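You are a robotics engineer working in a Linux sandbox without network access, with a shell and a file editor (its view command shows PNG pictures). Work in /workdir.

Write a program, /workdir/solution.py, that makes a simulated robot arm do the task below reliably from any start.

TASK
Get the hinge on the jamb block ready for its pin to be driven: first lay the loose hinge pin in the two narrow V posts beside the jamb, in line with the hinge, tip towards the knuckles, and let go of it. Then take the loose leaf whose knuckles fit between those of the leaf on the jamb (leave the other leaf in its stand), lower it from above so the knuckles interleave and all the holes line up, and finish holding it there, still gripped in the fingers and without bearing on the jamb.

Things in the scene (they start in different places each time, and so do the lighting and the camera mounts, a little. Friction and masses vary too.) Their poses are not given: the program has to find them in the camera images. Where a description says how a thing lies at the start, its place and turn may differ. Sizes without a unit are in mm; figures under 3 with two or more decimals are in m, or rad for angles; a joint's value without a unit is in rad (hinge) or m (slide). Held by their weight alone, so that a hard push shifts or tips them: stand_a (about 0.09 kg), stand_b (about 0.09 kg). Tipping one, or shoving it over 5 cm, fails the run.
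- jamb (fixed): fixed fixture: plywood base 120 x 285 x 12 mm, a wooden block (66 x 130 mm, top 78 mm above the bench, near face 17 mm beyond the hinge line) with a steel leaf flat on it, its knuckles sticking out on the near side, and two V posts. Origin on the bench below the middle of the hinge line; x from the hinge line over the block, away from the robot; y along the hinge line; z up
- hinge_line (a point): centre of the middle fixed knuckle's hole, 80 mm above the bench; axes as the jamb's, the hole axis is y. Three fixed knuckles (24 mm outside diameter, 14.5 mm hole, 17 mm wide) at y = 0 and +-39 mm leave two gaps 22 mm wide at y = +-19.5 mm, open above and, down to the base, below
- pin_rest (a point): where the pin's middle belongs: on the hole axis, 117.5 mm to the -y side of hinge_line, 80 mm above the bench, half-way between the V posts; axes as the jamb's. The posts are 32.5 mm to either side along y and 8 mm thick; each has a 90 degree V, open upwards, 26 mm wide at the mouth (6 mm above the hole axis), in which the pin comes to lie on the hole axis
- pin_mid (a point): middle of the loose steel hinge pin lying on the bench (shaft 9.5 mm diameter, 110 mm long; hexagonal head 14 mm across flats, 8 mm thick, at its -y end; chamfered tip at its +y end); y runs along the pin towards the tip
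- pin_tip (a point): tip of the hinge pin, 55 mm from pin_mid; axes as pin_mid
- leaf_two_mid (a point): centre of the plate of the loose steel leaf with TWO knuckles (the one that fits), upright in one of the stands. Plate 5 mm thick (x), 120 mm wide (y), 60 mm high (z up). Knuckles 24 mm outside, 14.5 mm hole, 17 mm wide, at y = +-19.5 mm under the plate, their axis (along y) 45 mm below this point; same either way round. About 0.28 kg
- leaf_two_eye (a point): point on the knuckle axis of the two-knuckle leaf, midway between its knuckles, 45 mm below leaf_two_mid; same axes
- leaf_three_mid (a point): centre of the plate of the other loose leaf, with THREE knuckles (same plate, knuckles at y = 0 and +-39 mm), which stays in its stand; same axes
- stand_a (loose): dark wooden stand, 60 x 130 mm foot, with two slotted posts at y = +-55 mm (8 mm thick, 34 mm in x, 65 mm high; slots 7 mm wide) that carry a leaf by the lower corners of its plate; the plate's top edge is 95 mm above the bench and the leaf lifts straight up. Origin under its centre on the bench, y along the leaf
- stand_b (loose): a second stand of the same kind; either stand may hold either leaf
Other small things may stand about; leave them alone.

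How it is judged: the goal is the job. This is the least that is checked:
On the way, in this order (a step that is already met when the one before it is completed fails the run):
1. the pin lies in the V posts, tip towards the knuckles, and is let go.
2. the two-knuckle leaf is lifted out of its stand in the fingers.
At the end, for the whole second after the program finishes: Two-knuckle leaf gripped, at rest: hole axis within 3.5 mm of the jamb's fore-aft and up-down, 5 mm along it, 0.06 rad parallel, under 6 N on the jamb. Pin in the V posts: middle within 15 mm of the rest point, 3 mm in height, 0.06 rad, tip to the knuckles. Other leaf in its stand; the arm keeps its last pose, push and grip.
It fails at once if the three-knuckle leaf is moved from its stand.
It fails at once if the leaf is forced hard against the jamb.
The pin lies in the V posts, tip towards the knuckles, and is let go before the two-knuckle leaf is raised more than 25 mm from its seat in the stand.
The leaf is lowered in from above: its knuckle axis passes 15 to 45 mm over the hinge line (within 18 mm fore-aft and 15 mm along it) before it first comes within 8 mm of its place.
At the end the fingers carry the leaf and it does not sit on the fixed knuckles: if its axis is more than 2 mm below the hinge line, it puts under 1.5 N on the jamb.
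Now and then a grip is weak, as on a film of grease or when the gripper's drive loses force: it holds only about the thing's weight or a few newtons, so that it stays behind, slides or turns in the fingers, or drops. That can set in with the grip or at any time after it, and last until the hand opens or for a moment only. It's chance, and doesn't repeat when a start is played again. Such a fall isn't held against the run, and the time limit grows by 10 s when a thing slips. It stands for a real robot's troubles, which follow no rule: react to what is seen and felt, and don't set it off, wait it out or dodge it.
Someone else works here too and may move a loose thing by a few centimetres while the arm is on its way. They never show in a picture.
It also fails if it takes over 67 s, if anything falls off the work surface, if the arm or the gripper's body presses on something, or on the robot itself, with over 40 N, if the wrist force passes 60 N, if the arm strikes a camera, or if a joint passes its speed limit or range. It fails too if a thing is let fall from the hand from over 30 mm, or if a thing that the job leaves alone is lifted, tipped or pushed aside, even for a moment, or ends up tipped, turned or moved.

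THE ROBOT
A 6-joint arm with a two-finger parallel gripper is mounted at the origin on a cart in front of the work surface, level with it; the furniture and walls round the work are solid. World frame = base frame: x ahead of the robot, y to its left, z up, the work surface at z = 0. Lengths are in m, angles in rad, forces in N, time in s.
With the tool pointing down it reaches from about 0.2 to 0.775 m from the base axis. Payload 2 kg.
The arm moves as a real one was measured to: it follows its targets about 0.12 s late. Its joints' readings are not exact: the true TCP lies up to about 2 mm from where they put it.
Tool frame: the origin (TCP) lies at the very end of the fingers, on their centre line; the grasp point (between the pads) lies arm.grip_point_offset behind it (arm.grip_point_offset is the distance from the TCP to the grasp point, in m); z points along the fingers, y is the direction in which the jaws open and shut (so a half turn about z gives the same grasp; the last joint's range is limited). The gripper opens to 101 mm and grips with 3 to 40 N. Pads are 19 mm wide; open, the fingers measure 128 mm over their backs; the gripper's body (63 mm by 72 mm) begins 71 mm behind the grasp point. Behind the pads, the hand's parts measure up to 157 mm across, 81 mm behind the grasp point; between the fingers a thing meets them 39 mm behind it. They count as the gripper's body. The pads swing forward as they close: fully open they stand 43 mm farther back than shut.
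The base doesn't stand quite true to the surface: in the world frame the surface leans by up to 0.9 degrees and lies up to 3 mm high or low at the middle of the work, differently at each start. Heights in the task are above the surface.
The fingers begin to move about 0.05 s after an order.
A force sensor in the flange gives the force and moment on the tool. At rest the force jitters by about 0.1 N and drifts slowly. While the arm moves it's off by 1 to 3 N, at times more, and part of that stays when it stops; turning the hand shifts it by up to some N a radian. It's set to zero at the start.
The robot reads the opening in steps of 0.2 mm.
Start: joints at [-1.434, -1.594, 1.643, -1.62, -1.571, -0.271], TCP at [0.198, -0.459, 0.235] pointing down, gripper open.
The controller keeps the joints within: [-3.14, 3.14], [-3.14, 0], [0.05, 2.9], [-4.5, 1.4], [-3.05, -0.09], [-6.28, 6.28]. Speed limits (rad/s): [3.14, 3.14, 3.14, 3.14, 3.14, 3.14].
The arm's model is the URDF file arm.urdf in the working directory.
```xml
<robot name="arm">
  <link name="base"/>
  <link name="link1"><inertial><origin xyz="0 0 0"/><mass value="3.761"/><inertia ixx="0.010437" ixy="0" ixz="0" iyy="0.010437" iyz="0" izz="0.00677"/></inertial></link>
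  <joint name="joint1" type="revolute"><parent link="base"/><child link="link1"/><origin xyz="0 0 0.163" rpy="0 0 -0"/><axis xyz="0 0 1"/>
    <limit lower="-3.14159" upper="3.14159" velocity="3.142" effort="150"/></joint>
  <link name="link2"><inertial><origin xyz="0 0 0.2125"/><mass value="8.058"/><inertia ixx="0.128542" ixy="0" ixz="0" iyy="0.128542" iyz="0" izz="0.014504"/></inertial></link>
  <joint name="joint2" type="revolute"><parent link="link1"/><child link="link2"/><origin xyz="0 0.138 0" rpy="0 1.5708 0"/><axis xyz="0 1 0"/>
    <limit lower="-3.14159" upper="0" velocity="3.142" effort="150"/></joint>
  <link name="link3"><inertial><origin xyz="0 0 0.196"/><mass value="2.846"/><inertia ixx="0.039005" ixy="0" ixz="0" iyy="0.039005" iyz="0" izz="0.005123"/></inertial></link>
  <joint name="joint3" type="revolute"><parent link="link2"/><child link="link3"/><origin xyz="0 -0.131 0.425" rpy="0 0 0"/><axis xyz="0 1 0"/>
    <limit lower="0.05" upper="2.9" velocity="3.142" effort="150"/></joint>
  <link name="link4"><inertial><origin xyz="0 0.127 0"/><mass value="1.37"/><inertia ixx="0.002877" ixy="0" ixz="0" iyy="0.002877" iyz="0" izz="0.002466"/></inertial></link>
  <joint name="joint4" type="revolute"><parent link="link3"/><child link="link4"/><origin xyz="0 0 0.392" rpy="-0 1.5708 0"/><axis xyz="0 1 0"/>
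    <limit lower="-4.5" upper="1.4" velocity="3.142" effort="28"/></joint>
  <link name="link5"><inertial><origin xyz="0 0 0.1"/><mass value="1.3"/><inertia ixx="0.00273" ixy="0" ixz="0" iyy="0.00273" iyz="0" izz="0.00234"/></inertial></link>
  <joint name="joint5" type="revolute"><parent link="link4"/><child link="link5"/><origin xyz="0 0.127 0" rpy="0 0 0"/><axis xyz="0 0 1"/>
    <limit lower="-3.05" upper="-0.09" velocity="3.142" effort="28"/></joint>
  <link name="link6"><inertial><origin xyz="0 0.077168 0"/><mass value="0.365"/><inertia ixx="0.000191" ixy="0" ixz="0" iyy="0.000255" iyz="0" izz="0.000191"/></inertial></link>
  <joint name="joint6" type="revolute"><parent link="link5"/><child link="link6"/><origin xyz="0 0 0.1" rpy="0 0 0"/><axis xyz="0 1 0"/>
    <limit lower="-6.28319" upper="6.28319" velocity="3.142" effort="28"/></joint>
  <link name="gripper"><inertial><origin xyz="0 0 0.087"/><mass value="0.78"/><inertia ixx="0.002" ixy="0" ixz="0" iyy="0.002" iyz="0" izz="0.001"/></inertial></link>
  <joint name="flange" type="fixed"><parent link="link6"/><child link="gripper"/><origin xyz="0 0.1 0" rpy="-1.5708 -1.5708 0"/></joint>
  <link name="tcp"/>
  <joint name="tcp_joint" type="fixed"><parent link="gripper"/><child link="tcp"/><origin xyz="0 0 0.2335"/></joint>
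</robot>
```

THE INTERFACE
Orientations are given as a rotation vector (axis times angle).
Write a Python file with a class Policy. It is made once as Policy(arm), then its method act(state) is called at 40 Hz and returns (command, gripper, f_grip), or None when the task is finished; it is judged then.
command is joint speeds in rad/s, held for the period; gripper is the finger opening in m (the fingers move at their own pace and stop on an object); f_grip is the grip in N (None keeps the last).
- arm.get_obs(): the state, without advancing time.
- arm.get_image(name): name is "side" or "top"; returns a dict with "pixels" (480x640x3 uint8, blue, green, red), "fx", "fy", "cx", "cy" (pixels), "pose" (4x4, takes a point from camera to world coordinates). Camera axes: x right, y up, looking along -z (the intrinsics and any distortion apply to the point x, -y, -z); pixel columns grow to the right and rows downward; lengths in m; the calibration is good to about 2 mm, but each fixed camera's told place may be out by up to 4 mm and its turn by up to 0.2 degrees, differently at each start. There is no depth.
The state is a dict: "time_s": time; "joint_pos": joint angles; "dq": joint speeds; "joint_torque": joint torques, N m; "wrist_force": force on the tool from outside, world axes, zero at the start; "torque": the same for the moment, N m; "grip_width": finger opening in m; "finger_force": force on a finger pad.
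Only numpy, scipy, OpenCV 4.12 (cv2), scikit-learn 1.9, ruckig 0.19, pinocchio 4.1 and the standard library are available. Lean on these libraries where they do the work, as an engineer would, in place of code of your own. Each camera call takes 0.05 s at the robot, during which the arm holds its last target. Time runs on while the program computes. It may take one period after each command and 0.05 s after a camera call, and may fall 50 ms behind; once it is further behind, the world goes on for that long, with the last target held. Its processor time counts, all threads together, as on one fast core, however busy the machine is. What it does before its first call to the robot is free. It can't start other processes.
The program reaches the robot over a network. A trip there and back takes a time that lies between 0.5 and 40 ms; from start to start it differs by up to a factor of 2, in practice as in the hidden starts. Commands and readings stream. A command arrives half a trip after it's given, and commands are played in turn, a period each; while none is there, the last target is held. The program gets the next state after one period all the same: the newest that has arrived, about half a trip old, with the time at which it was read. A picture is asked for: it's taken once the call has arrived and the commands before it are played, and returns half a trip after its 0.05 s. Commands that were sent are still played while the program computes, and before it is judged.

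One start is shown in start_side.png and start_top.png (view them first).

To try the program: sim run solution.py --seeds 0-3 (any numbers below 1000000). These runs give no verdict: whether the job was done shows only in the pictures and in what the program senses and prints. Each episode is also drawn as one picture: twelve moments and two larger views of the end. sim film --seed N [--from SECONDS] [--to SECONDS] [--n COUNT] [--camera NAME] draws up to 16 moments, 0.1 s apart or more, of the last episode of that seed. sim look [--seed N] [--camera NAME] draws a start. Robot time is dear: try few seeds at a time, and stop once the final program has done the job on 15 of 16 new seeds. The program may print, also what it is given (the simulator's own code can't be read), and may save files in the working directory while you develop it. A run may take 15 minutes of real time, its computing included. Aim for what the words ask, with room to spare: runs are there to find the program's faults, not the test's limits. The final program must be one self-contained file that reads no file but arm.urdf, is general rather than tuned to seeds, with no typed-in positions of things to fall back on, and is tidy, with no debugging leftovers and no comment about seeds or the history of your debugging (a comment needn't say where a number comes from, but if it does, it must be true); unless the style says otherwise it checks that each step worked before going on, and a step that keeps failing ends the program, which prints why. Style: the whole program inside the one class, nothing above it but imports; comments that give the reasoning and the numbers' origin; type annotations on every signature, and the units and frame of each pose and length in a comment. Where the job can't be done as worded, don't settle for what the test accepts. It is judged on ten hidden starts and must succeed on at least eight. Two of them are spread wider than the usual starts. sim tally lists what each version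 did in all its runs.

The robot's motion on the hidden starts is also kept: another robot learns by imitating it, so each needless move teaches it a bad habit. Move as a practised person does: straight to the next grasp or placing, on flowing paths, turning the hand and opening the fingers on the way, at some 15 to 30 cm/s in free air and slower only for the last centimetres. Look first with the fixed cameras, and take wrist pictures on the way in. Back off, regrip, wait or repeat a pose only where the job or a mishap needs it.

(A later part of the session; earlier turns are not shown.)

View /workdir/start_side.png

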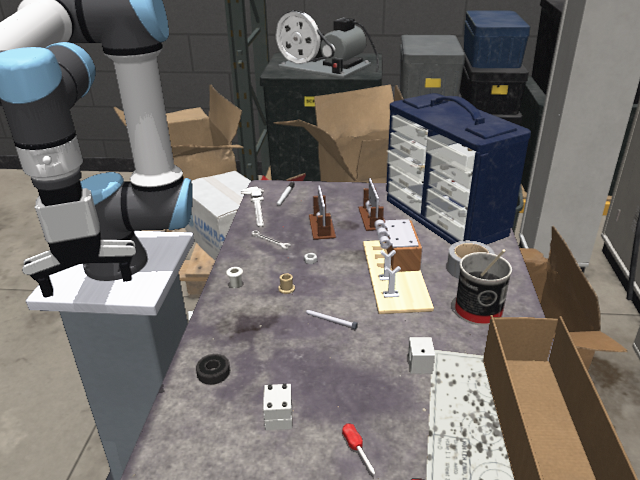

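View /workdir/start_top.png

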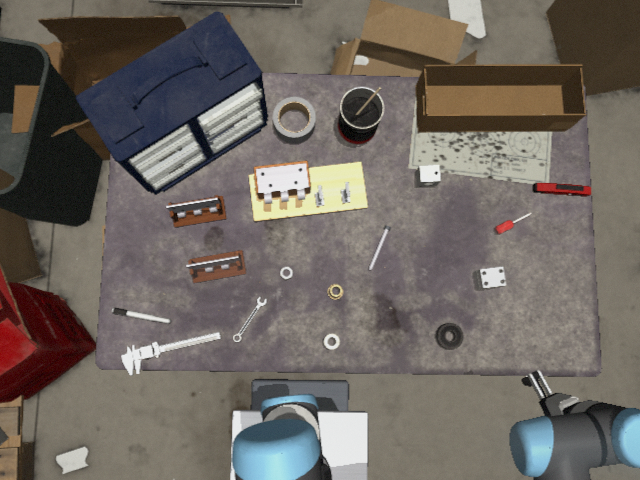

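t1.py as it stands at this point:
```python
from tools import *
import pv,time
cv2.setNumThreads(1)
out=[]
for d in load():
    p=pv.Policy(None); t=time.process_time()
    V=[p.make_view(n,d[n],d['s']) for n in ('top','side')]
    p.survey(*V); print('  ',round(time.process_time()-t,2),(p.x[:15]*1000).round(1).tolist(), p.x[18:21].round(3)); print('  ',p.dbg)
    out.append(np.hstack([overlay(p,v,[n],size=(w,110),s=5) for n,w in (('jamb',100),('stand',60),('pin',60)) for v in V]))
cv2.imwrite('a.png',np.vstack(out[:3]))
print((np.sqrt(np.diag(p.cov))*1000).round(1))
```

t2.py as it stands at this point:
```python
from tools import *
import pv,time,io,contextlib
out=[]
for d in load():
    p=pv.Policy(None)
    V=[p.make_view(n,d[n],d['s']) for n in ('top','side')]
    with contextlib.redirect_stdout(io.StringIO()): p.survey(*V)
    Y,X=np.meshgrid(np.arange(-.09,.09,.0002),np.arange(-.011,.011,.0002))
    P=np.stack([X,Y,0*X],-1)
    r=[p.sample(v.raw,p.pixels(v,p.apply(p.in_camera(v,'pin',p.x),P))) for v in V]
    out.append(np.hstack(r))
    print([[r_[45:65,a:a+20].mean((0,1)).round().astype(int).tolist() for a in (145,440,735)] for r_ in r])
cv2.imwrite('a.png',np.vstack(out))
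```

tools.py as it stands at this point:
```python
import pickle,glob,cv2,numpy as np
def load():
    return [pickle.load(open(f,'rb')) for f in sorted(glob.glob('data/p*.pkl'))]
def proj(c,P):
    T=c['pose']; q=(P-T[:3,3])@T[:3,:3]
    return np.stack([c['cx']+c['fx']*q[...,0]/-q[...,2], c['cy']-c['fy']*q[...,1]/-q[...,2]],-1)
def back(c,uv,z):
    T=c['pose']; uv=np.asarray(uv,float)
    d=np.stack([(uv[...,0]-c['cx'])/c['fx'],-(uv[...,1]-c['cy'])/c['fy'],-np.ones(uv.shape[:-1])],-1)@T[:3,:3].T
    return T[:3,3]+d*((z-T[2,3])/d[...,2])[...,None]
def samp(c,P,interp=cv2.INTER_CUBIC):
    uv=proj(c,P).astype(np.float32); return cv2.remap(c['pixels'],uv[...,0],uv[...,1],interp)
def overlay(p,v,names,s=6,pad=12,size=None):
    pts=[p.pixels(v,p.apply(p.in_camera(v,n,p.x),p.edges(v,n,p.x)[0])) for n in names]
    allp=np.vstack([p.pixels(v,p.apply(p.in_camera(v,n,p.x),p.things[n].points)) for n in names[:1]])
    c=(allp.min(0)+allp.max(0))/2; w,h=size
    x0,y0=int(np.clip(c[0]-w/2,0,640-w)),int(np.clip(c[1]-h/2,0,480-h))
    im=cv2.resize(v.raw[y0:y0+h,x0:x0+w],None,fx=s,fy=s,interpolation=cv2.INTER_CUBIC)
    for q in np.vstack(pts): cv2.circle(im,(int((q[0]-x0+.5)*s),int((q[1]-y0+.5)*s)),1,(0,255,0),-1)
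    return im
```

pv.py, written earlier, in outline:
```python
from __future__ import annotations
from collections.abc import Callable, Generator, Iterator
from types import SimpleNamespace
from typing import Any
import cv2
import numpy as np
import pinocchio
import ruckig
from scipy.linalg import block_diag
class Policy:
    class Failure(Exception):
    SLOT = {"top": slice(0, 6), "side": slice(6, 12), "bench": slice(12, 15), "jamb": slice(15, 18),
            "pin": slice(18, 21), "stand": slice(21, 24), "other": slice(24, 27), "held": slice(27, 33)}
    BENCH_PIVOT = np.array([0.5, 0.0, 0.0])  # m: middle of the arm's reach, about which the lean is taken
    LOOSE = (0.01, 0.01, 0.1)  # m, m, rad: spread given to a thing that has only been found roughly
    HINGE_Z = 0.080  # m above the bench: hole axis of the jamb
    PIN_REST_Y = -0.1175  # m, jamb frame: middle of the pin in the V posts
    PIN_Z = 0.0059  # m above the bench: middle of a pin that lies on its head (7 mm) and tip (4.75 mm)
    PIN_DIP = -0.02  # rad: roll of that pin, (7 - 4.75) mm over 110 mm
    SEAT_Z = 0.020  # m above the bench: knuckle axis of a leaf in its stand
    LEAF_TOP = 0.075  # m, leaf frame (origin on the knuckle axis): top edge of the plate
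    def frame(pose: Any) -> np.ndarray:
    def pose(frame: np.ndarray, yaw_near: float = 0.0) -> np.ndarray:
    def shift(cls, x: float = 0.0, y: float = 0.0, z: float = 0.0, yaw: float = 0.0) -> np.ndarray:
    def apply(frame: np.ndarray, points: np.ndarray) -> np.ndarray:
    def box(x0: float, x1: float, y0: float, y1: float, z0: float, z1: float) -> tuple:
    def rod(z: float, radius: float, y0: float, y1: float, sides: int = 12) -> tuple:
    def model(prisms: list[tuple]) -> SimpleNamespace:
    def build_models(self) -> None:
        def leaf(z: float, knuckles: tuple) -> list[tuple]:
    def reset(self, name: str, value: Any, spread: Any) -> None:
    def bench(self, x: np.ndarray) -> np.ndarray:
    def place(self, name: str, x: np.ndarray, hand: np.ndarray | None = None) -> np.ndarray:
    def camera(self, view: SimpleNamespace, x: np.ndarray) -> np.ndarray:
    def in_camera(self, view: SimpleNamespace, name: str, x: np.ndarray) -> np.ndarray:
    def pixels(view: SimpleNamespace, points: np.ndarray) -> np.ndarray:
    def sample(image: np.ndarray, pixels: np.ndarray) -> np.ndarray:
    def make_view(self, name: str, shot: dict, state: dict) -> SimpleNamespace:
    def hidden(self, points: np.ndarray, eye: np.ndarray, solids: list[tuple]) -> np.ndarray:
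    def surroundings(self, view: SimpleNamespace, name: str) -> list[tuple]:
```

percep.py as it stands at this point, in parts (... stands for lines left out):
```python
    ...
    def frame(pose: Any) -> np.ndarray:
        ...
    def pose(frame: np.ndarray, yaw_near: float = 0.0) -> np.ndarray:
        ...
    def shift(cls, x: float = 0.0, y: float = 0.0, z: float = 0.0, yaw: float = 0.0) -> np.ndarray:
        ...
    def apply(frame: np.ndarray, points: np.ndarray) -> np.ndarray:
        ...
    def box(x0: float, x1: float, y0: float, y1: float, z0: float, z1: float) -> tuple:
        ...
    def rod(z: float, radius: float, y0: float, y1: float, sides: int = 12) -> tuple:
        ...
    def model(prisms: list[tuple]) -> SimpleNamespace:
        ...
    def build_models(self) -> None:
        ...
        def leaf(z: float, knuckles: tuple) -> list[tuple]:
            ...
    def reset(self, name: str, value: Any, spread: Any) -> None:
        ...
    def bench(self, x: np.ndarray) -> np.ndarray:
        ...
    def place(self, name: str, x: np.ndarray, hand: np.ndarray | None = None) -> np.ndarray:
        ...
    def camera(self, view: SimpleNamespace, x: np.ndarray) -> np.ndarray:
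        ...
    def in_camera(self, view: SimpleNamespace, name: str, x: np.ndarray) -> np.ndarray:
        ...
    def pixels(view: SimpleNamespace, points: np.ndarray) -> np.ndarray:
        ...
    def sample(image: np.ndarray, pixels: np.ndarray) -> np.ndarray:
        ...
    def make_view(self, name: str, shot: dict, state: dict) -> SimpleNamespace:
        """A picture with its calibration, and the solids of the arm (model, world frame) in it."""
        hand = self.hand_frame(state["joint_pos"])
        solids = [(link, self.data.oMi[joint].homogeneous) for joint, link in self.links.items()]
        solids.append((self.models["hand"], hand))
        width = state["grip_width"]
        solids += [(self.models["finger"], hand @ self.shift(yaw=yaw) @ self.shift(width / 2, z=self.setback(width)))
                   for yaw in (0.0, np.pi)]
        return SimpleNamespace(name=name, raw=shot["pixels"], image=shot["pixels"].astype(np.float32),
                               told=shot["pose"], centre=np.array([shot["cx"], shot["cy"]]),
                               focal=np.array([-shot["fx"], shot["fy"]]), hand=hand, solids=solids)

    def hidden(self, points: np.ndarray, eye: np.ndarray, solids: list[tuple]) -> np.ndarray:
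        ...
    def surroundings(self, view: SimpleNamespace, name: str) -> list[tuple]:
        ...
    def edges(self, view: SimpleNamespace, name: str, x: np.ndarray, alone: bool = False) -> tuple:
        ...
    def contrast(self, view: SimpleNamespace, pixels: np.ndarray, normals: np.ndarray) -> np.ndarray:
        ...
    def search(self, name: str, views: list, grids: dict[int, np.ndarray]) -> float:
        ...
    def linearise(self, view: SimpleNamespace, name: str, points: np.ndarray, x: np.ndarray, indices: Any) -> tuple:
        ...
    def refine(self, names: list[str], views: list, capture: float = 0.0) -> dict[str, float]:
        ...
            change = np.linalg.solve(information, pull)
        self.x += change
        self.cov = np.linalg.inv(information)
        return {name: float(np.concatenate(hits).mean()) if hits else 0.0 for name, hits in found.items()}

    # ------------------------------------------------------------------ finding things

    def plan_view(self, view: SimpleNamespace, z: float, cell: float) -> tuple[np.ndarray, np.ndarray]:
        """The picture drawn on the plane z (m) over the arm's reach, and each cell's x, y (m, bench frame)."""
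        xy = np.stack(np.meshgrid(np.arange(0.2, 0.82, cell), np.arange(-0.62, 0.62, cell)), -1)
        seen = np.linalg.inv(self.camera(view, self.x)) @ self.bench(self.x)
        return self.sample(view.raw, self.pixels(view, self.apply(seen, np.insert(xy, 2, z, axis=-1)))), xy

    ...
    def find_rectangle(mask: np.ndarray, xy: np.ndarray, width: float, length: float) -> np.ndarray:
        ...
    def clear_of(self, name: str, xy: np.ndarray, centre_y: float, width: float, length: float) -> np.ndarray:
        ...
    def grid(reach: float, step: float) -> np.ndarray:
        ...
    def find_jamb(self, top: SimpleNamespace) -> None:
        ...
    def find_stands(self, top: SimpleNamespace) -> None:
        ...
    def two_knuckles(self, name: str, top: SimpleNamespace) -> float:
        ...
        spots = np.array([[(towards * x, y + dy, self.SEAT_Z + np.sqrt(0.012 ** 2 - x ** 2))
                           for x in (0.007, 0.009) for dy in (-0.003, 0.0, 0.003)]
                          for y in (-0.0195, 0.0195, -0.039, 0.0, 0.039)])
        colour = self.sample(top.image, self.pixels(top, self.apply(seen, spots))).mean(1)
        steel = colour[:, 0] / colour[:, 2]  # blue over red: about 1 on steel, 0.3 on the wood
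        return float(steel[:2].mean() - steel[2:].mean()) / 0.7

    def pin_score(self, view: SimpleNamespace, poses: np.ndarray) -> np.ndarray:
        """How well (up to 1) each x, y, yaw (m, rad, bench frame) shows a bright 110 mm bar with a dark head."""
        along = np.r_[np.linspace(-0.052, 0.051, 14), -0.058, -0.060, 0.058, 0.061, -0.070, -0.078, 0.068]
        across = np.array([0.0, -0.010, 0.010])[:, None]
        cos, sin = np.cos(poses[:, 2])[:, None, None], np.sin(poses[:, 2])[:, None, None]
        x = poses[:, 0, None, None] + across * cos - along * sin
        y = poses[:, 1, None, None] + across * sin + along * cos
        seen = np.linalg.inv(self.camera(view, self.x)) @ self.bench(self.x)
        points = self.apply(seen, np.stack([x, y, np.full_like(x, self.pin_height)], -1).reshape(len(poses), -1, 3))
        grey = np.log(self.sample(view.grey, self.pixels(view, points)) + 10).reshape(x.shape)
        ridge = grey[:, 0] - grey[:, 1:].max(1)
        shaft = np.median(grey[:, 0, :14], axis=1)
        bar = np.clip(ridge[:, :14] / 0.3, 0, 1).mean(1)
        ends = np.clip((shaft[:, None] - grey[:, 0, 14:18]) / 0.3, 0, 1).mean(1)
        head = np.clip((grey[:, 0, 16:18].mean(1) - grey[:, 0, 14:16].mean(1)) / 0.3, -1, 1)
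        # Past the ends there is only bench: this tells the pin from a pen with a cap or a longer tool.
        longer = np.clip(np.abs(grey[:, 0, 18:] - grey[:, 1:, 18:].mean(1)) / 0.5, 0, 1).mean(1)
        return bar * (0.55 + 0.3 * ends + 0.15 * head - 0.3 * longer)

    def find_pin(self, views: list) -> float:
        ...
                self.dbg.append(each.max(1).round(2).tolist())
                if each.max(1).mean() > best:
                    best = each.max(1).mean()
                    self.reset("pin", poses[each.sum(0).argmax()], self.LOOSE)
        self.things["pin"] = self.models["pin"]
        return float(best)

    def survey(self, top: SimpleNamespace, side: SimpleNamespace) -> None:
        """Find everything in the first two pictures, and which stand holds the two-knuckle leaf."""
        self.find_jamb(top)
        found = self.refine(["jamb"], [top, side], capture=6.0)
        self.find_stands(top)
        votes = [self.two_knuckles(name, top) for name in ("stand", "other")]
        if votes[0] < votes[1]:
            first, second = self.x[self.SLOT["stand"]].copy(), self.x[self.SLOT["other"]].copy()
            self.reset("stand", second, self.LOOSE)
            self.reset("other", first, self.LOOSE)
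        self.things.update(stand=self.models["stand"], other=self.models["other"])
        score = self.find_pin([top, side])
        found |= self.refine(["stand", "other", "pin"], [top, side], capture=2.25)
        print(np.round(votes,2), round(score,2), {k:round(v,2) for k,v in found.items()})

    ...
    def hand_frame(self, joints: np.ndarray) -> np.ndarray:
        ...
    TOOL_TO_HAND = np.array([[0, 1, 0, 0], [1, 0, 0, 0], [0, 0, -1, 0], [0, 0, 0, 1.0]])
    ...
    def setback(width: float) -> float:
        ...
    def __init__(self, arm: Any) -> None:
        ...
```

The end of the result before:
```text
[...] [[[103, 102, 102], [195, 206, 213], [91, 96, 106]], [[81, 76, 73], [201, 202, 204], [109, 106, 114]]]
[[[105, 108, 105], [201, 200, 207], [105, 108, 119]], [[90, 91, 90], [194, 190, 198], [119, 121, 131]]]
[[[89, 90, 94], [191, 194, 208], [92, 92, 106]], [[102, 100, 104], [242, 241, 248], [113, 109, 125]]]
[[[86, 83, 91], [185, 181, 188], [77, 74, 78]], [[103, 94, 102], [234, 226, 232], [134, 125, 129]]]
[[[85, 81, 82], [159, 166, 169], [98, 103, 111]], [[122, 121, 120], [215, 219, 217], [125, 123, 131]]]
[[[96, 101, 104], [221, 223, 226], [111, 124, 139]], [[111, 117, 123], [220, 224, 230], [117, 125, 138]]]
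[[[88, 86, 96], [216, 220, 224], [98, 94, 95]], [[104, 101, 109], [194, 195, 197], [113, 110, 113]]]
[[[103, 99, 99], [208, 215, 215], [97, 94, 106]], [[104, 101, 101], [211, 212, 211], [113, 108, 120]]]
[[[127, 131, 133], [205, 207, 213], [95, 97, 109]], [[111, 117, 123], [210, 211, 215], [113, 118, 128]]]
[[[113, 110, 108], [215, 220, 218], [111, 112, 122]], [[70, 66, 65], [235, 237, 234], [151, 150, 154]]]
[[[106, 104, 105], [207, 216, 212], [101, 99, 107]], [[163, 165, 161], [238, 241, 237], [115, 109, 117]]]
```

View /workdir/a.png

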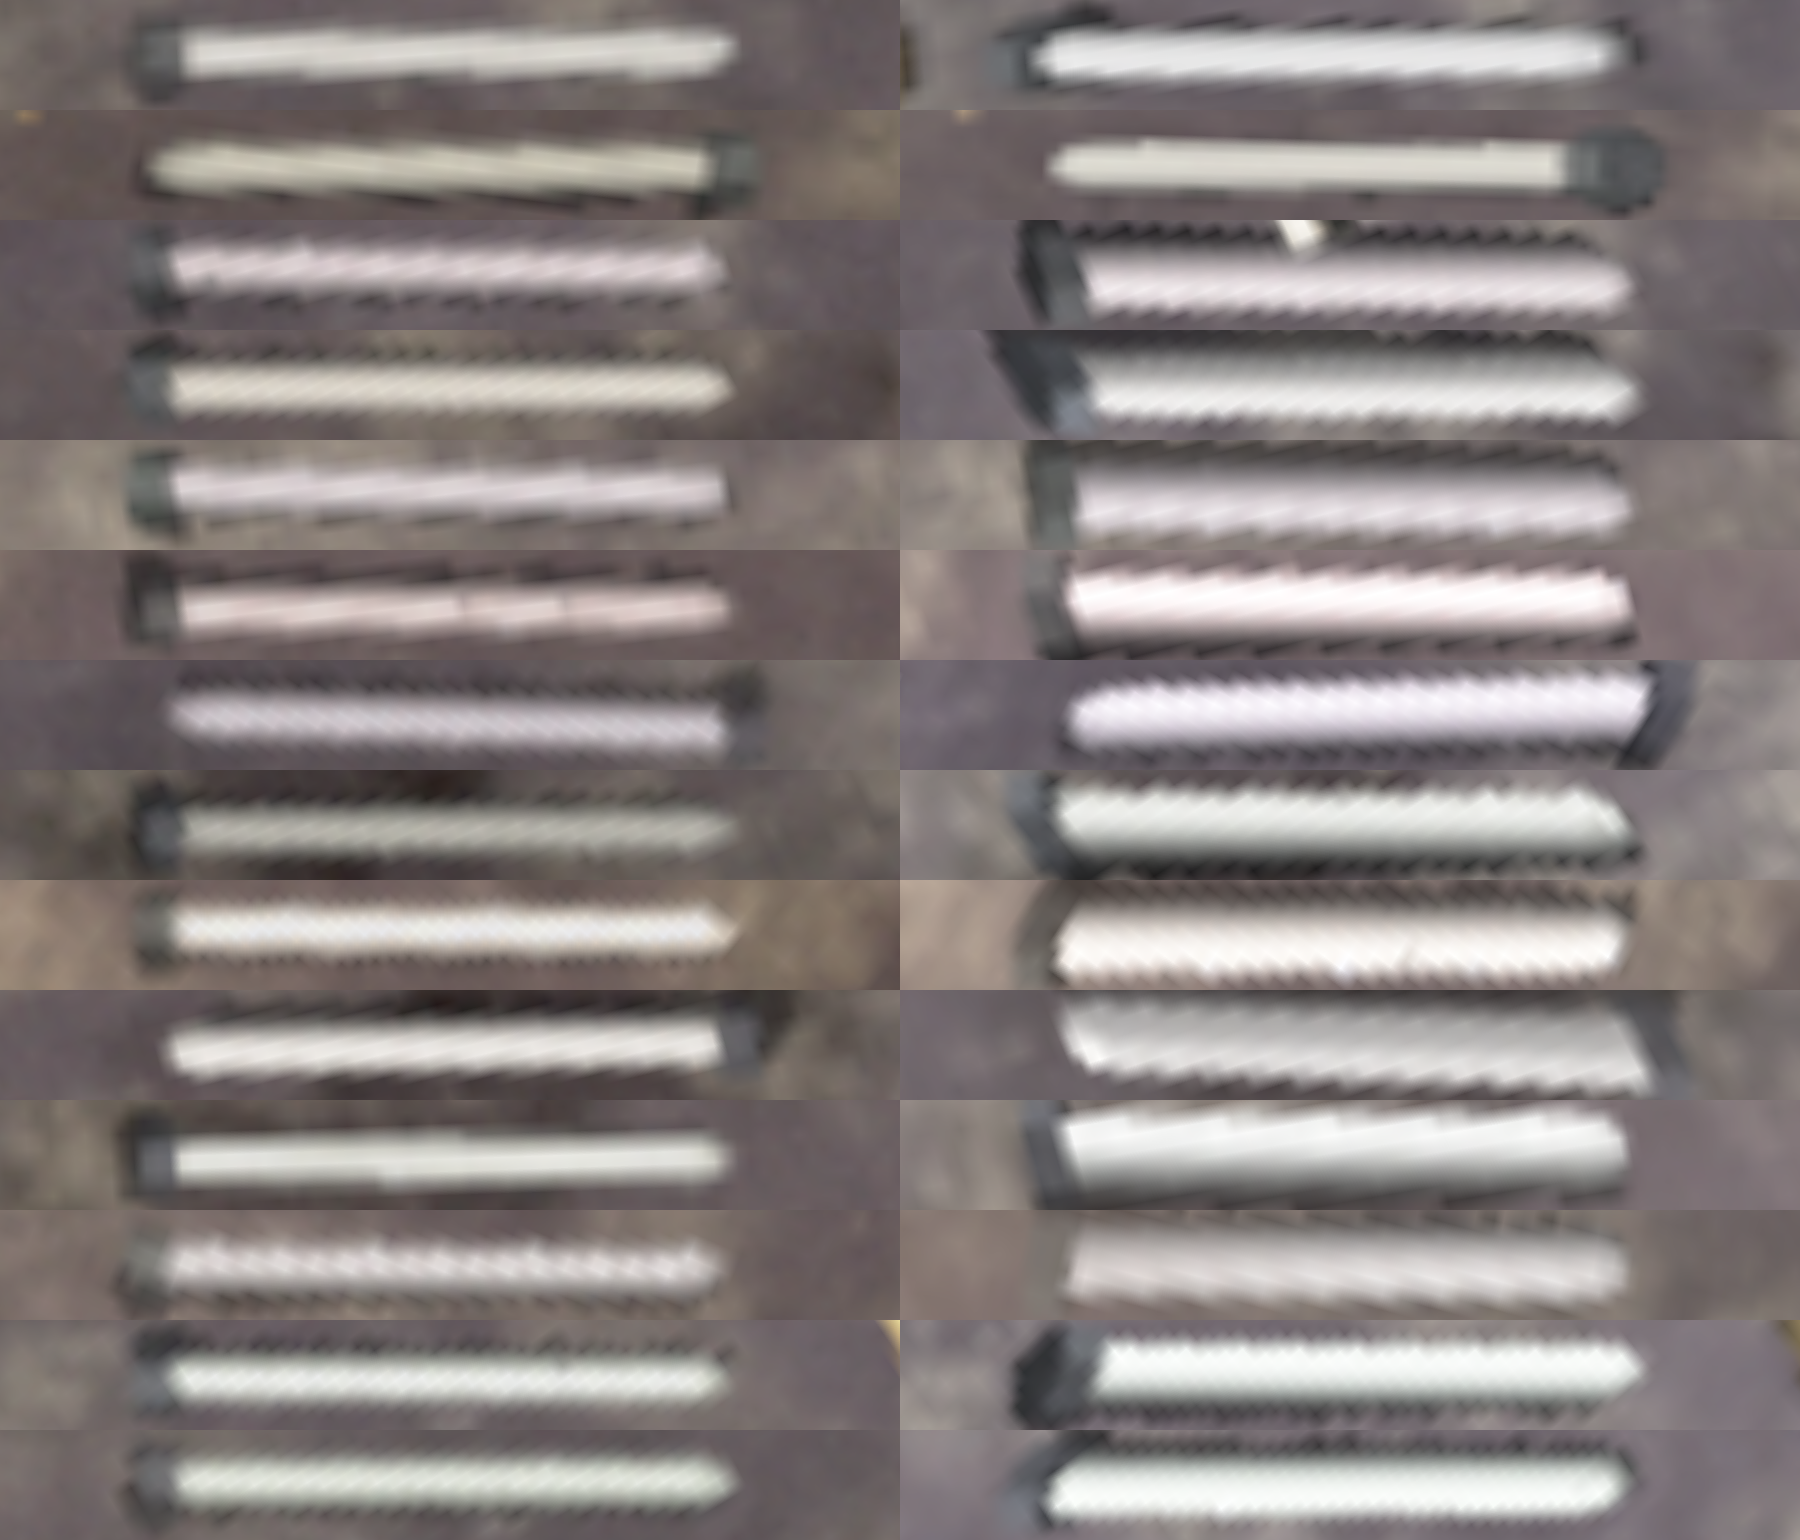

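```bash
cd /workdir; python - <<'E'
s=open('percep.py').read()
a=s.index('    def pin_score('); b=s.index('    def survey(')
s=s[:a]+'''    def on_pin(self, view: SimpleNamespace, poses: np.ndarray, spots: np.ndarray) -> np.ndarray:
        """Pixels of spots (m, pin frame) for each x, y, yaw (m, rad, bench frame) the pin might have."""
        cos, sin = np.cos(poses[:, 2:]), np.sin(poses[:, 2:])
        x, y, z = spots.reshape(-1, 3).T
        points = np.stack(np.broadcast_arrays(poses[:, :1] + x * cos - y * sin, poses[:, 1:2] + x * sin + y * cos,
                                              self.pin_height + z), -1)
        return self.pixels(view, self.apply(np.linalg.inv(self.camera(view, self.x)) @ self.bench(self.x), points))

    def shaft_score(self, view: SimpleNamespace, poses: np.ndarray) -> np.ndarray:
        """How well (up to 1) each x, y, yaw (m, rad, bench frame) shows a bright bar 110 mm long."""
        along = np.r_[np.linspace(-0.051, 0.051, 12), -0.059, 0.059, -0.073, -0.079, 0.073, 0.079]
        spots = np.array([[(x, y, 0.0 if x else 0.002) for y in along] for x in (0.0, -0.012, 0.012)])
        grey = self.sample(view.log_grey, self.on_pin(view, poses, spots)).reshape(len(poses), 3, -1)
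        bar = np.clip((grey[:, 0, :12] - grey[:, 1:, :12].max(1)) / 0.25, 0, 1).mean(1)
        ends = np.clip((grey[:, 0, [0, 11]] - grey[:, 0, 12:14]) / 0.7, 0, 1).min(1)
        # Past its ends there is only bench, whereas a pen goes on in a black cap.
        cap = (grey[:, 1:, 14:].mean(1) - grey[:, 0, 14:]).reshape(-1, 2, 2).min(2).max(1)
        return bar * (0.6 + 0.4 * ends - 0.4 * np.clip((cap - 0.15) / 0.3, 0, 1))

    def head_vote(self, view: SimpleNamespace, pose: np.ndarray) -> float:
        """Positive if a pin at x, y, yaw (m, rad, bench frame) has its head at -y, negative if at +y.

        The head is blue-grey, darker and less red than the bench, and the shaft is blunt beside it.
        The scales are the typical differences between the two ends in the pictures.
        """
        across = (-0.004, 0.0, 0.004)
        spots = np.array([[(x, y, z) for x in across for y in ys] for ys, z in (
            ((-0.058, -0.061), 0.004), ((-0.070, -0.074), -0.004), ((-0.052, -0.054), 0.002))])
        poses = np.array([pose, pose + (0, 0, np.pi)])
        colour = np.log(self.sample(view.image, self.on_pin(view, poses, spots)).reshape(2, 3, -1, 3).mean(2) + 5)
        red, grey = colour[..., 2] - colour[..., :2].mean(-1), colour.mean(-1)
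        cues = np.array([(red[:, 1] - red[:, 0]) / 0.07, (grey[:, 1] - grey[:, 0]) / 0.4, grey[:, 2] / 0.4])
        self.dbg.append((cues[:, 0] - cues[:, 1]).astype(float).round(1).tolist())
        return float(np.clip(cues[:, 0] - cues[:, 1], -1.5, 1.5).sum())

    def find_pin(self, views: list, near: np.ndarray | None = None, reach: float = np.inf) -> float:
        """Find the pin along the pictures' straight lines, within reach (m) of near (m, bench frame).

        Returns its score, and leaves the estimate alone if that is too low to be the pin.
        """
        guesses = []
        for view in views:
            plan, xy = self.plan_view(view, self.pin_height, 0.002, near, reach + 0.07)
            lines = cv2.createLineSegmentDetector().detect(cv2.cvtColor(plan, cv2.COLOR_BGR2GRAY))[0]
            for start, end in [] if lines is None else xy[0, 0] + 0.002 * lines.reshape(-1, 2, 2):
                length = np.linalg.norm(end - start)
                if 0.035 < length < 0.135:
                    dx, dy = (end - start) / length
                    guesses += [(*((start + end) / 2 + slide * np.array([dx, dy]) + side * np.array([dy, -dx])),
                                 np.arctan2(-dx, dy))
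                                for slide in self.grid(max(0.12 - length, 0.012) / 2, 0.004) for side in (-0.004, 0.004)]
        if not guesses:
            return 0.0
        guesses = np.array(guesses)
        scores = np.max([self.shaft_score(view, guesses) for view in views], axis=0)
        around = np.stack(np.meshgrid(self.grid(0.008, 0.002), self.grid(0.008, 0.002), self.grid(0.03, 0.03)), -1)
        results = []
        for _ in range(6):
            poses = guesses[scores.argmax()] + around.reshape(-1, 3)
            scores[np.linalg.norm(guesses[:, :2] - poses[:, :2].mean(0), axis=1) < 0.02] = -1.0
            each = np.mean([self.shaft_score(view, poses) for view in views], axis=0)
            results.append((float(each.max()), poses[each > each.max() - 0.03].mean(0)))
        score, pose = max(results, key=lambda result: result[0])
        self.dbg=[[round(r[0],2) for r in results if np.linalg.norm(r[1][:2]-pose[:2])>0.03]]
        if score > self.PIN_SEEN:
            if sum(self.head_vote(view, pose) for view in views) < 0:
                pose[2] += np.pi
            self.reset("pin", pose, (0.002, 0.002, 0.03))
            self.things["pin"] = self.models["pin"]
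        return score

    PIN_SEEN = 0.6

'''+s[b:]
a=s.index('    def plan_view('); b=s.index('        seen = np.linalg.inv(self.camera(view, self.x)) @ self.bench(self.x)\n        return self.sample(view.raw')
s=s[:a]+'''    def plan_view(self, view: SimpleNamespace, z: float, cell: float, near: np.ndarray | None = None,
                  reach: float = np.inf) -> tuple[np.ndarray, np.ndarray]:
        """The picture drawn on the plane z, and each cell's x, y (all in m, bench frame).

        It covers what the arm can work on, or as much of that as lies within reach of near.
        """
        low, high = np.array([0.2, -0.62]), np.array([0.82, 0.62])
        if near is not None:
            low, high = np.maximum(low, near - reach), np.minimum(high, near + reach)
        xy = np.stack(np.meshgrid(np.arange(low[0], high[0], cell), np.arange(low[1], high[1], cell)), -1)
'''+s[b:]
s=s.replace('''        return SimpleNamespace(name=name, raw=shot["pixels"], image=shot["pixels"].astype(np.float32),
''','''        image = shot["pixels"].astype(np.float32)
        return SimpleNamespace(name=name, raw=shot["pixels"], image=image,
                               log_grey=np.log(cv2.cvtColor(image, cv2.COLOR_BGR2GRAY) + 10),
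''')
open('percep.py','w').write(s)
E
cat head.py percep.py > pv.py; sed -i "s/print('  ',round(time.*/print('  ',round(time.process_time()-t,2),p.dbg)/" t1.py;  OMP_NUM_THREADS=1 python t1.py; OMP_NUM_THREADS=1 python t2.py >/dev/null
```

View /workdir/a.png

```text
[-0.78  0.79] 0.87 {'jamb': 0.82, 'stand': 0.7, 'other': 0.78, 'pin': 0.86}
   0.6 [[0.64, 0.74, 0.41, 0.37, 0.34], [-1.0, -0.4, 0.7], [0.2, -0.2, -0.3]]
[-0.73  0.74] 0.87 {'jamb': 0.74, 'stand': 0.81, 'other': 0.83, 'pin': 0.85}
   0.56 [[0.75, 0.74, 0.36, 0.37, 0.36], [1.6, 0.0, 1.0], [1.9, 0.3, -0.6]]
[ 0.78 -0.79] 0.91 {'jamb': 0.83, 'stand': 0.86, 'other': 0.84, 'pin': 0.62}
   0.55 [[0.84, 0.55, 0.34, 0.4, 0.63], [1.5, 0.4, -0.1], [1.1, 0.5, -0.6]]
[-0.76  0.72] 0.98 {'jamb': 0.81, 'stand': 0.81, 'other': 0.84, 'pin': 0.84}
   0.57 [[0.79, 0.38, 0.4, 0.41, 0.36], [1.9, 0.5, -0.1], [1.6, 0.1, -0.1]]
[-0.85  0.84] 0.91 {'jamb': 0.77, 'stand': 0.81, 'other': 0.85, 'pin': 0.62}
   0.58 [[0.83, 0.41, 0.33, 0.41, 0.36], [1.5, 0.6, -0.3], [1.4, 0.9, -0.0]]
[ 0.78 -0.8 ] 0.99 {'jamb': 0.81, 'stand': 0.83, 'other': 0.82, 'pin': 0.7}
   0.59 [[0.8, 0.61, 0.39, 0.35, 0.45], [-1.4, -0.3, -0.4], [-1.2, -0.4, -0.4]]
[ 0.74 -0.72] 1.0 {'jamb': 0.87, 'stand': 0.8, 'other': 0.82, 'pin': 0.69}
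   0.56 [[0.76, 0.68, 0.39, 0.39, 0.36], [-0.8, -0.5, -0.2], [-1.1, -0.7, -0.3]]
[-0.82  0.85] 0.91 {'jamb': 0.84, 'stand': 0.84, 'other': 0.82, 'pin': 0.67}
   0.55 [[0.76, 0.63, 0.45, 0.47, 0.41], [1.7, 1.0, -0.6], [1.1, 0.6, 0.2]]
[ 0.82 -0.78] 0.93 {'jamb': 0.81, 'stand': 0.8, 'other': 0.8, 'pin': 0.69}
   0.57 [[0.82, 0.63, 0.39, 0.35, 0.53], [1.3, 0.8, -0.1], [0.8, 0.6, 0.3]]
[ 0.79 -0.77] 1.0 {'jamb': 0.81, 'stand': 0.77, 'other': 0.79, 'pin': 0.82}
   0.56 [[0.46, 0.35, 0.65, 0.52, 0.38], [1.6, 0.2, -0.5], [0.9, 0.5, -0.1]]
[ 0.88 -0.74] 0.93 {'jamb': 0.83, 'stand': 0.8, 'other': 0.83, 'pin': 0.7}
   0.57 [[0.56, 0.38, 0.72, 0.33, 0.37], [1.7, 1.1, -0.5], [1.5, 0.9, -0.1]]
[-0.74  0.73] 0.89 {'jamb': 0.8, 'stand': 0.83, 'other': 0.79, 'pin': 0.72}
   0.56 [[0.59, 0.63, 0.39, 0.36, 0.38], [1.4, 0.3, 0.2], [0.8, 0.5, -0.1]]
[-0.84  0.84] 0.93 {'jamb': 0.8, 'stand': 0.85, 'other': 0.84, 'pin': 0.64}
   0.59 [[0.87, 0.5, 0.59, 0.4, 0.49], [1.8, 0.5, 0.6], [1.4, 1.3, -1.0]]
[ 0.76 -0.69] 0.98 {'jamb': 0.84, 'stand': 0.83, 'other': 0.84, 'pin': 0.75}
   0.57 [[0.73, 0.67, 0.32, 0.33, 0.36], [0.9, 0.4, -0.3], [0.6, 0.6, 0.1]]
[   1.8    1.8    1.7    1.3    1.3    1.2    1.7    1.7    1.8    1.2
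    1.2    1.5    1.5    1.8    2.2    1.5    1.5    1.8    1.4    1.5
    7.7    1.6    1.6    3.4    1.7    1.7    3.  1000.  1000.  1000.
 1000.  1000.  1000. ]
```

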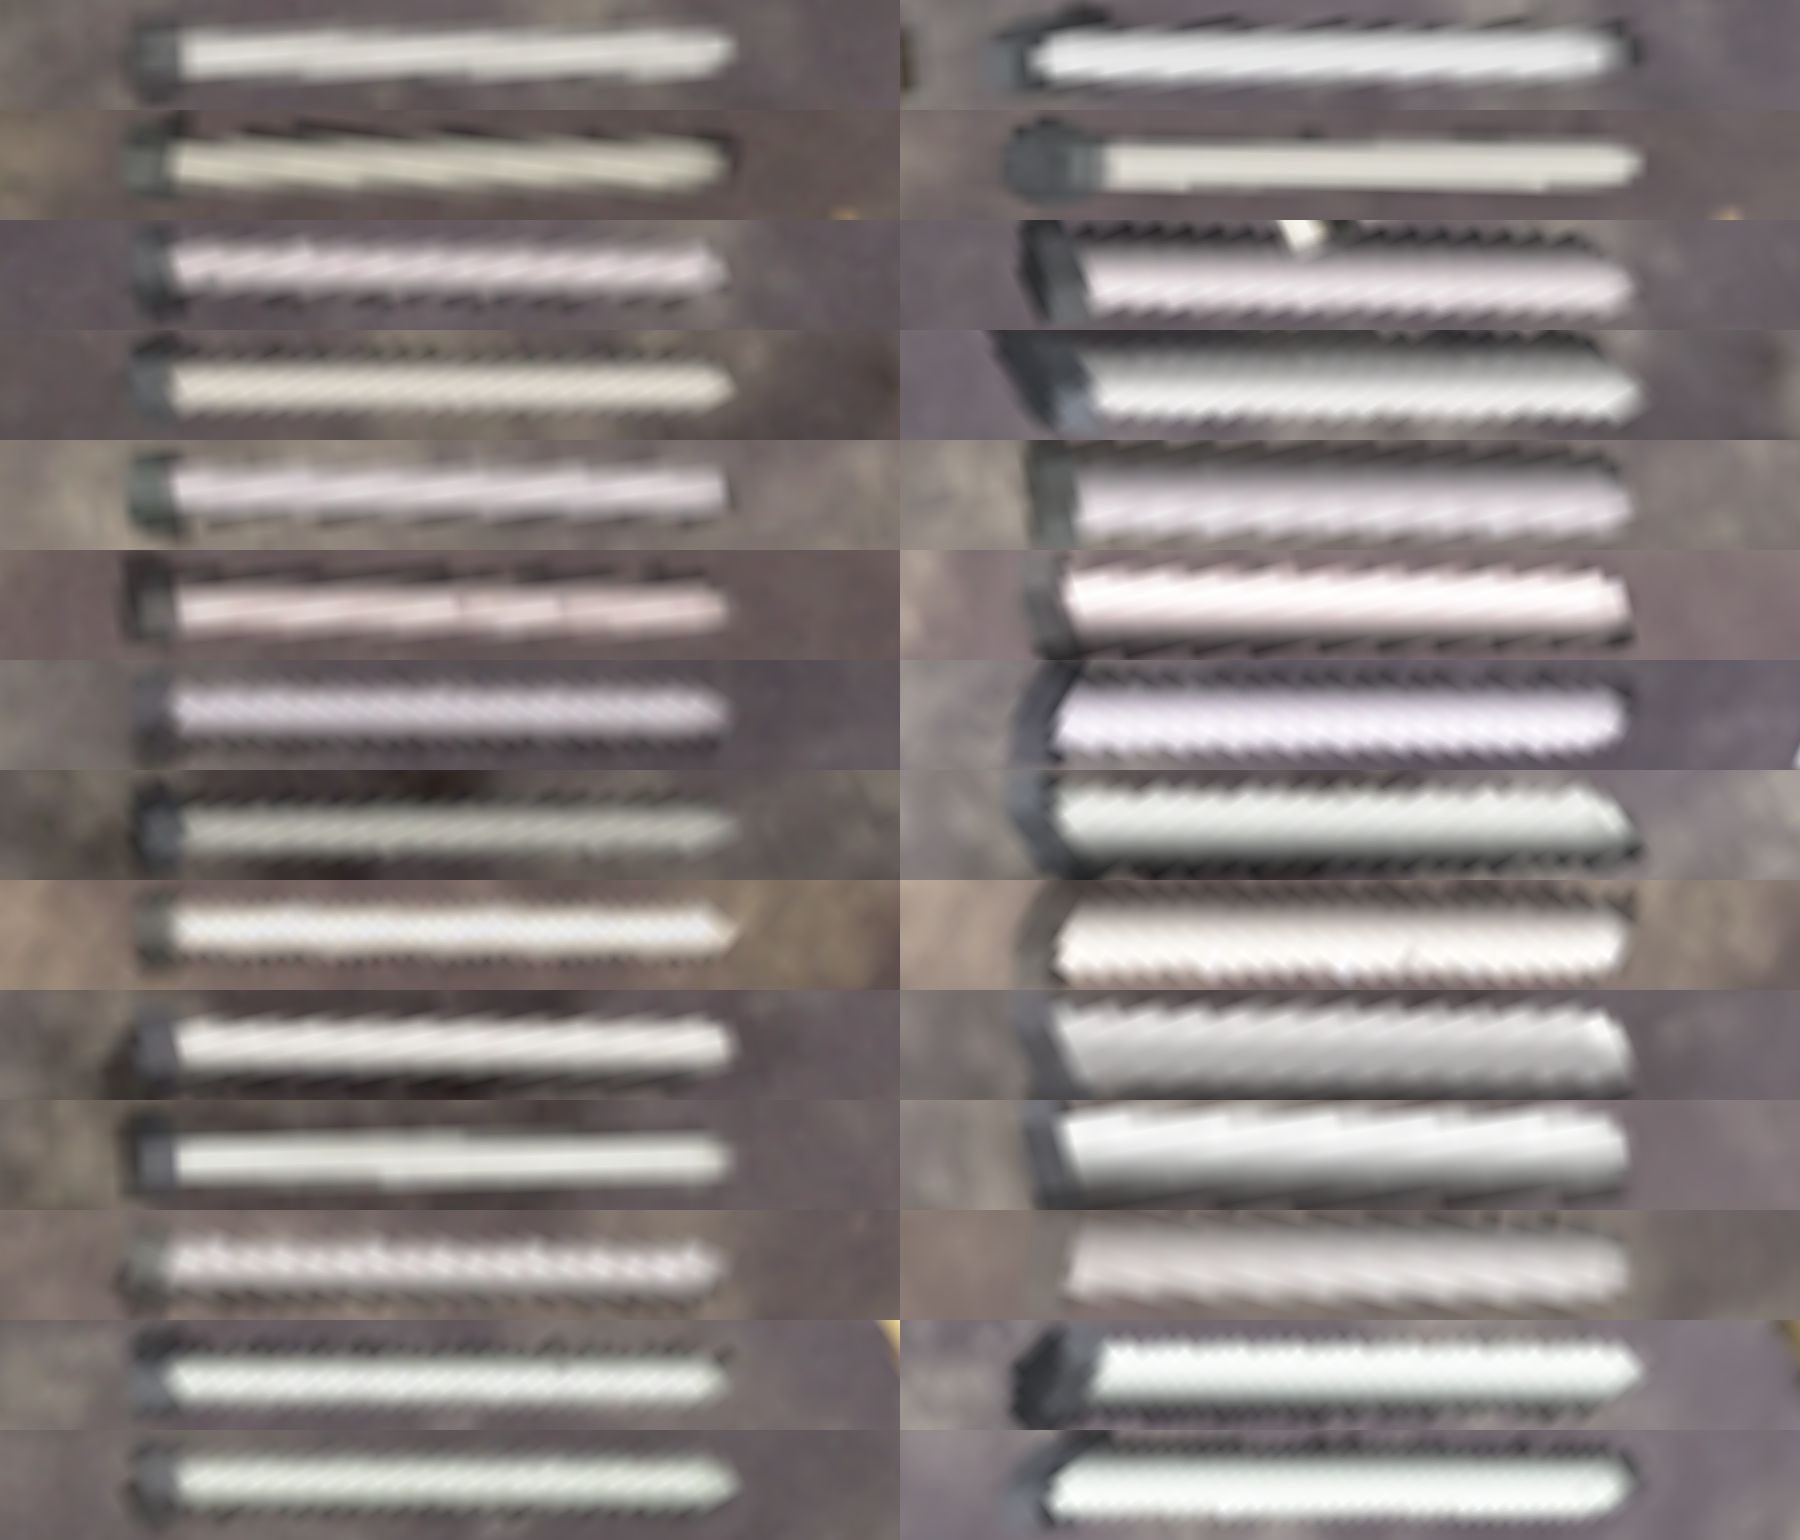

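```bash
cd /workdir; python - <<'E'
s=open('percep.py').read()
s=s.replace("self.dbg=[[round(r[0],2) for r in results if np.linalg.norm(r[1][:2]-pose[:2])>0.03]]","self.dbg=[]; self.res=results")
s=s.replace(", ((-0.052, -0.054), 0.002))])",")])").replace("reshape(2, 3, -1, 3)","reshape(2, 2, -1, 3)").replace(", grey[:, 2] / 0.4])","])").replace("than the bench, and the shaft is blunt beside it.","than the bench just beyond it.").replace('(0.002, 0.002, 0.03))','(0.005, 0.005, 0.03))')
open('percep.py','w').write(s)
E
cat head.py percep.py > pv.py; cat > t3.py <<'E'
from tools import *
import pv,time,io,contextlib
out=[]
for d in load()[:8]:
    p=pv.Policy(None)
    V=[p.make_view(n,d[n],d['s']) for n in ('top','side')]
    with contextlib.redirect_stdout(io.StringIO()): p.survey(*V)
    for sc,po in p.res:
      if sc>0.62 and np.linalg.norm(po[:2]-p.x[18:20])>0.02:
        print(round(sc,2),po.round(3),[round(p.head_vote(v,po),1) for v in V],[p.shaft_score(v,po[None]).round(2) for v in V])
        Y,X=np.meshgrid(np.arange(-.09,.09,.0002),np.arange(-.015,.015,.0002))
        P=np.stack([X,Y,0*X],-1)
        out.append(np.hstack([p.sample(v.raw,p.on_pin(v,po[None],P).reshape(X.shape+(2,))) for v in V]))
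cv2.imwrite('a.png',np.vstack(out[:8]))
E
python t3.py
```

View /workdir/a.png

```text
0.64 [ 0.365  0.38  -0.136] [0.1, 0.2] [array([0.51], dtype=float32), array([0.68], dtype=float32)]
0.74 [ 0.358  0.131 -2.107] [0.3, 1.0] [array([0.8], dtype=float32), array([0.71], dtype=float32)]
0.75 [ 0.363  0.376 -0.127] [-0.5, 0.5] [array([0.84], dtype=float32), array([0.5], dtype=float32)]
0.74 [0.357 0.133 1.039] [-0.7, -0.9] [array([0.81], dtype=float32), array([0.59], dtype=float32)]
0.84 [ 0.363  0.369 -0.127] [-0.2, 0.1] [array([0.9], dtype=float32), array([0.62], dtype=float32)]
0.63 [0.314 0.251 0.242] [-0.1, -0.9] [array([0.6], dtype=float32), array([0.62], dtype=float32)]
0.79 [ 0.365  0.375 -0.12 ] [0.3, 0.4] [array([0.97], dtype=float32), array([0.58], dtype=float32)]
0.83 [ 0.362  0.374 -0.129] [-0.1, 0.5] [array([0.84], dtype=float32), array([0.63], dtype=float32)]
0.8 [ 0.362  0.372 -0.125] [-0.4, 1.1] [array([0.91], dtype=float32), array([0.6], dtype=float32)]
0.76 [ 0.365  0.377 -0.134] [0.2, -0.3] [array([0.66], dtype=float32), array([0.8], dtype=float32)]
0.68 [0.358 0.131 1.039] [-0.2, -1.1] [array([0.74], dtype=float32), array([0.67], dtype=float32)]
0.76 [ 0.362  0.373 -0.125] [0.1, 0.5] [array([0.97], dtype=float32), array([0.59], dtype=float32)]
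0.63 [0.366 0.122 0.97 ] [0.5, -0.6] [array([0.5], dtype=float32), array([0.52], dtype=float32)]
```

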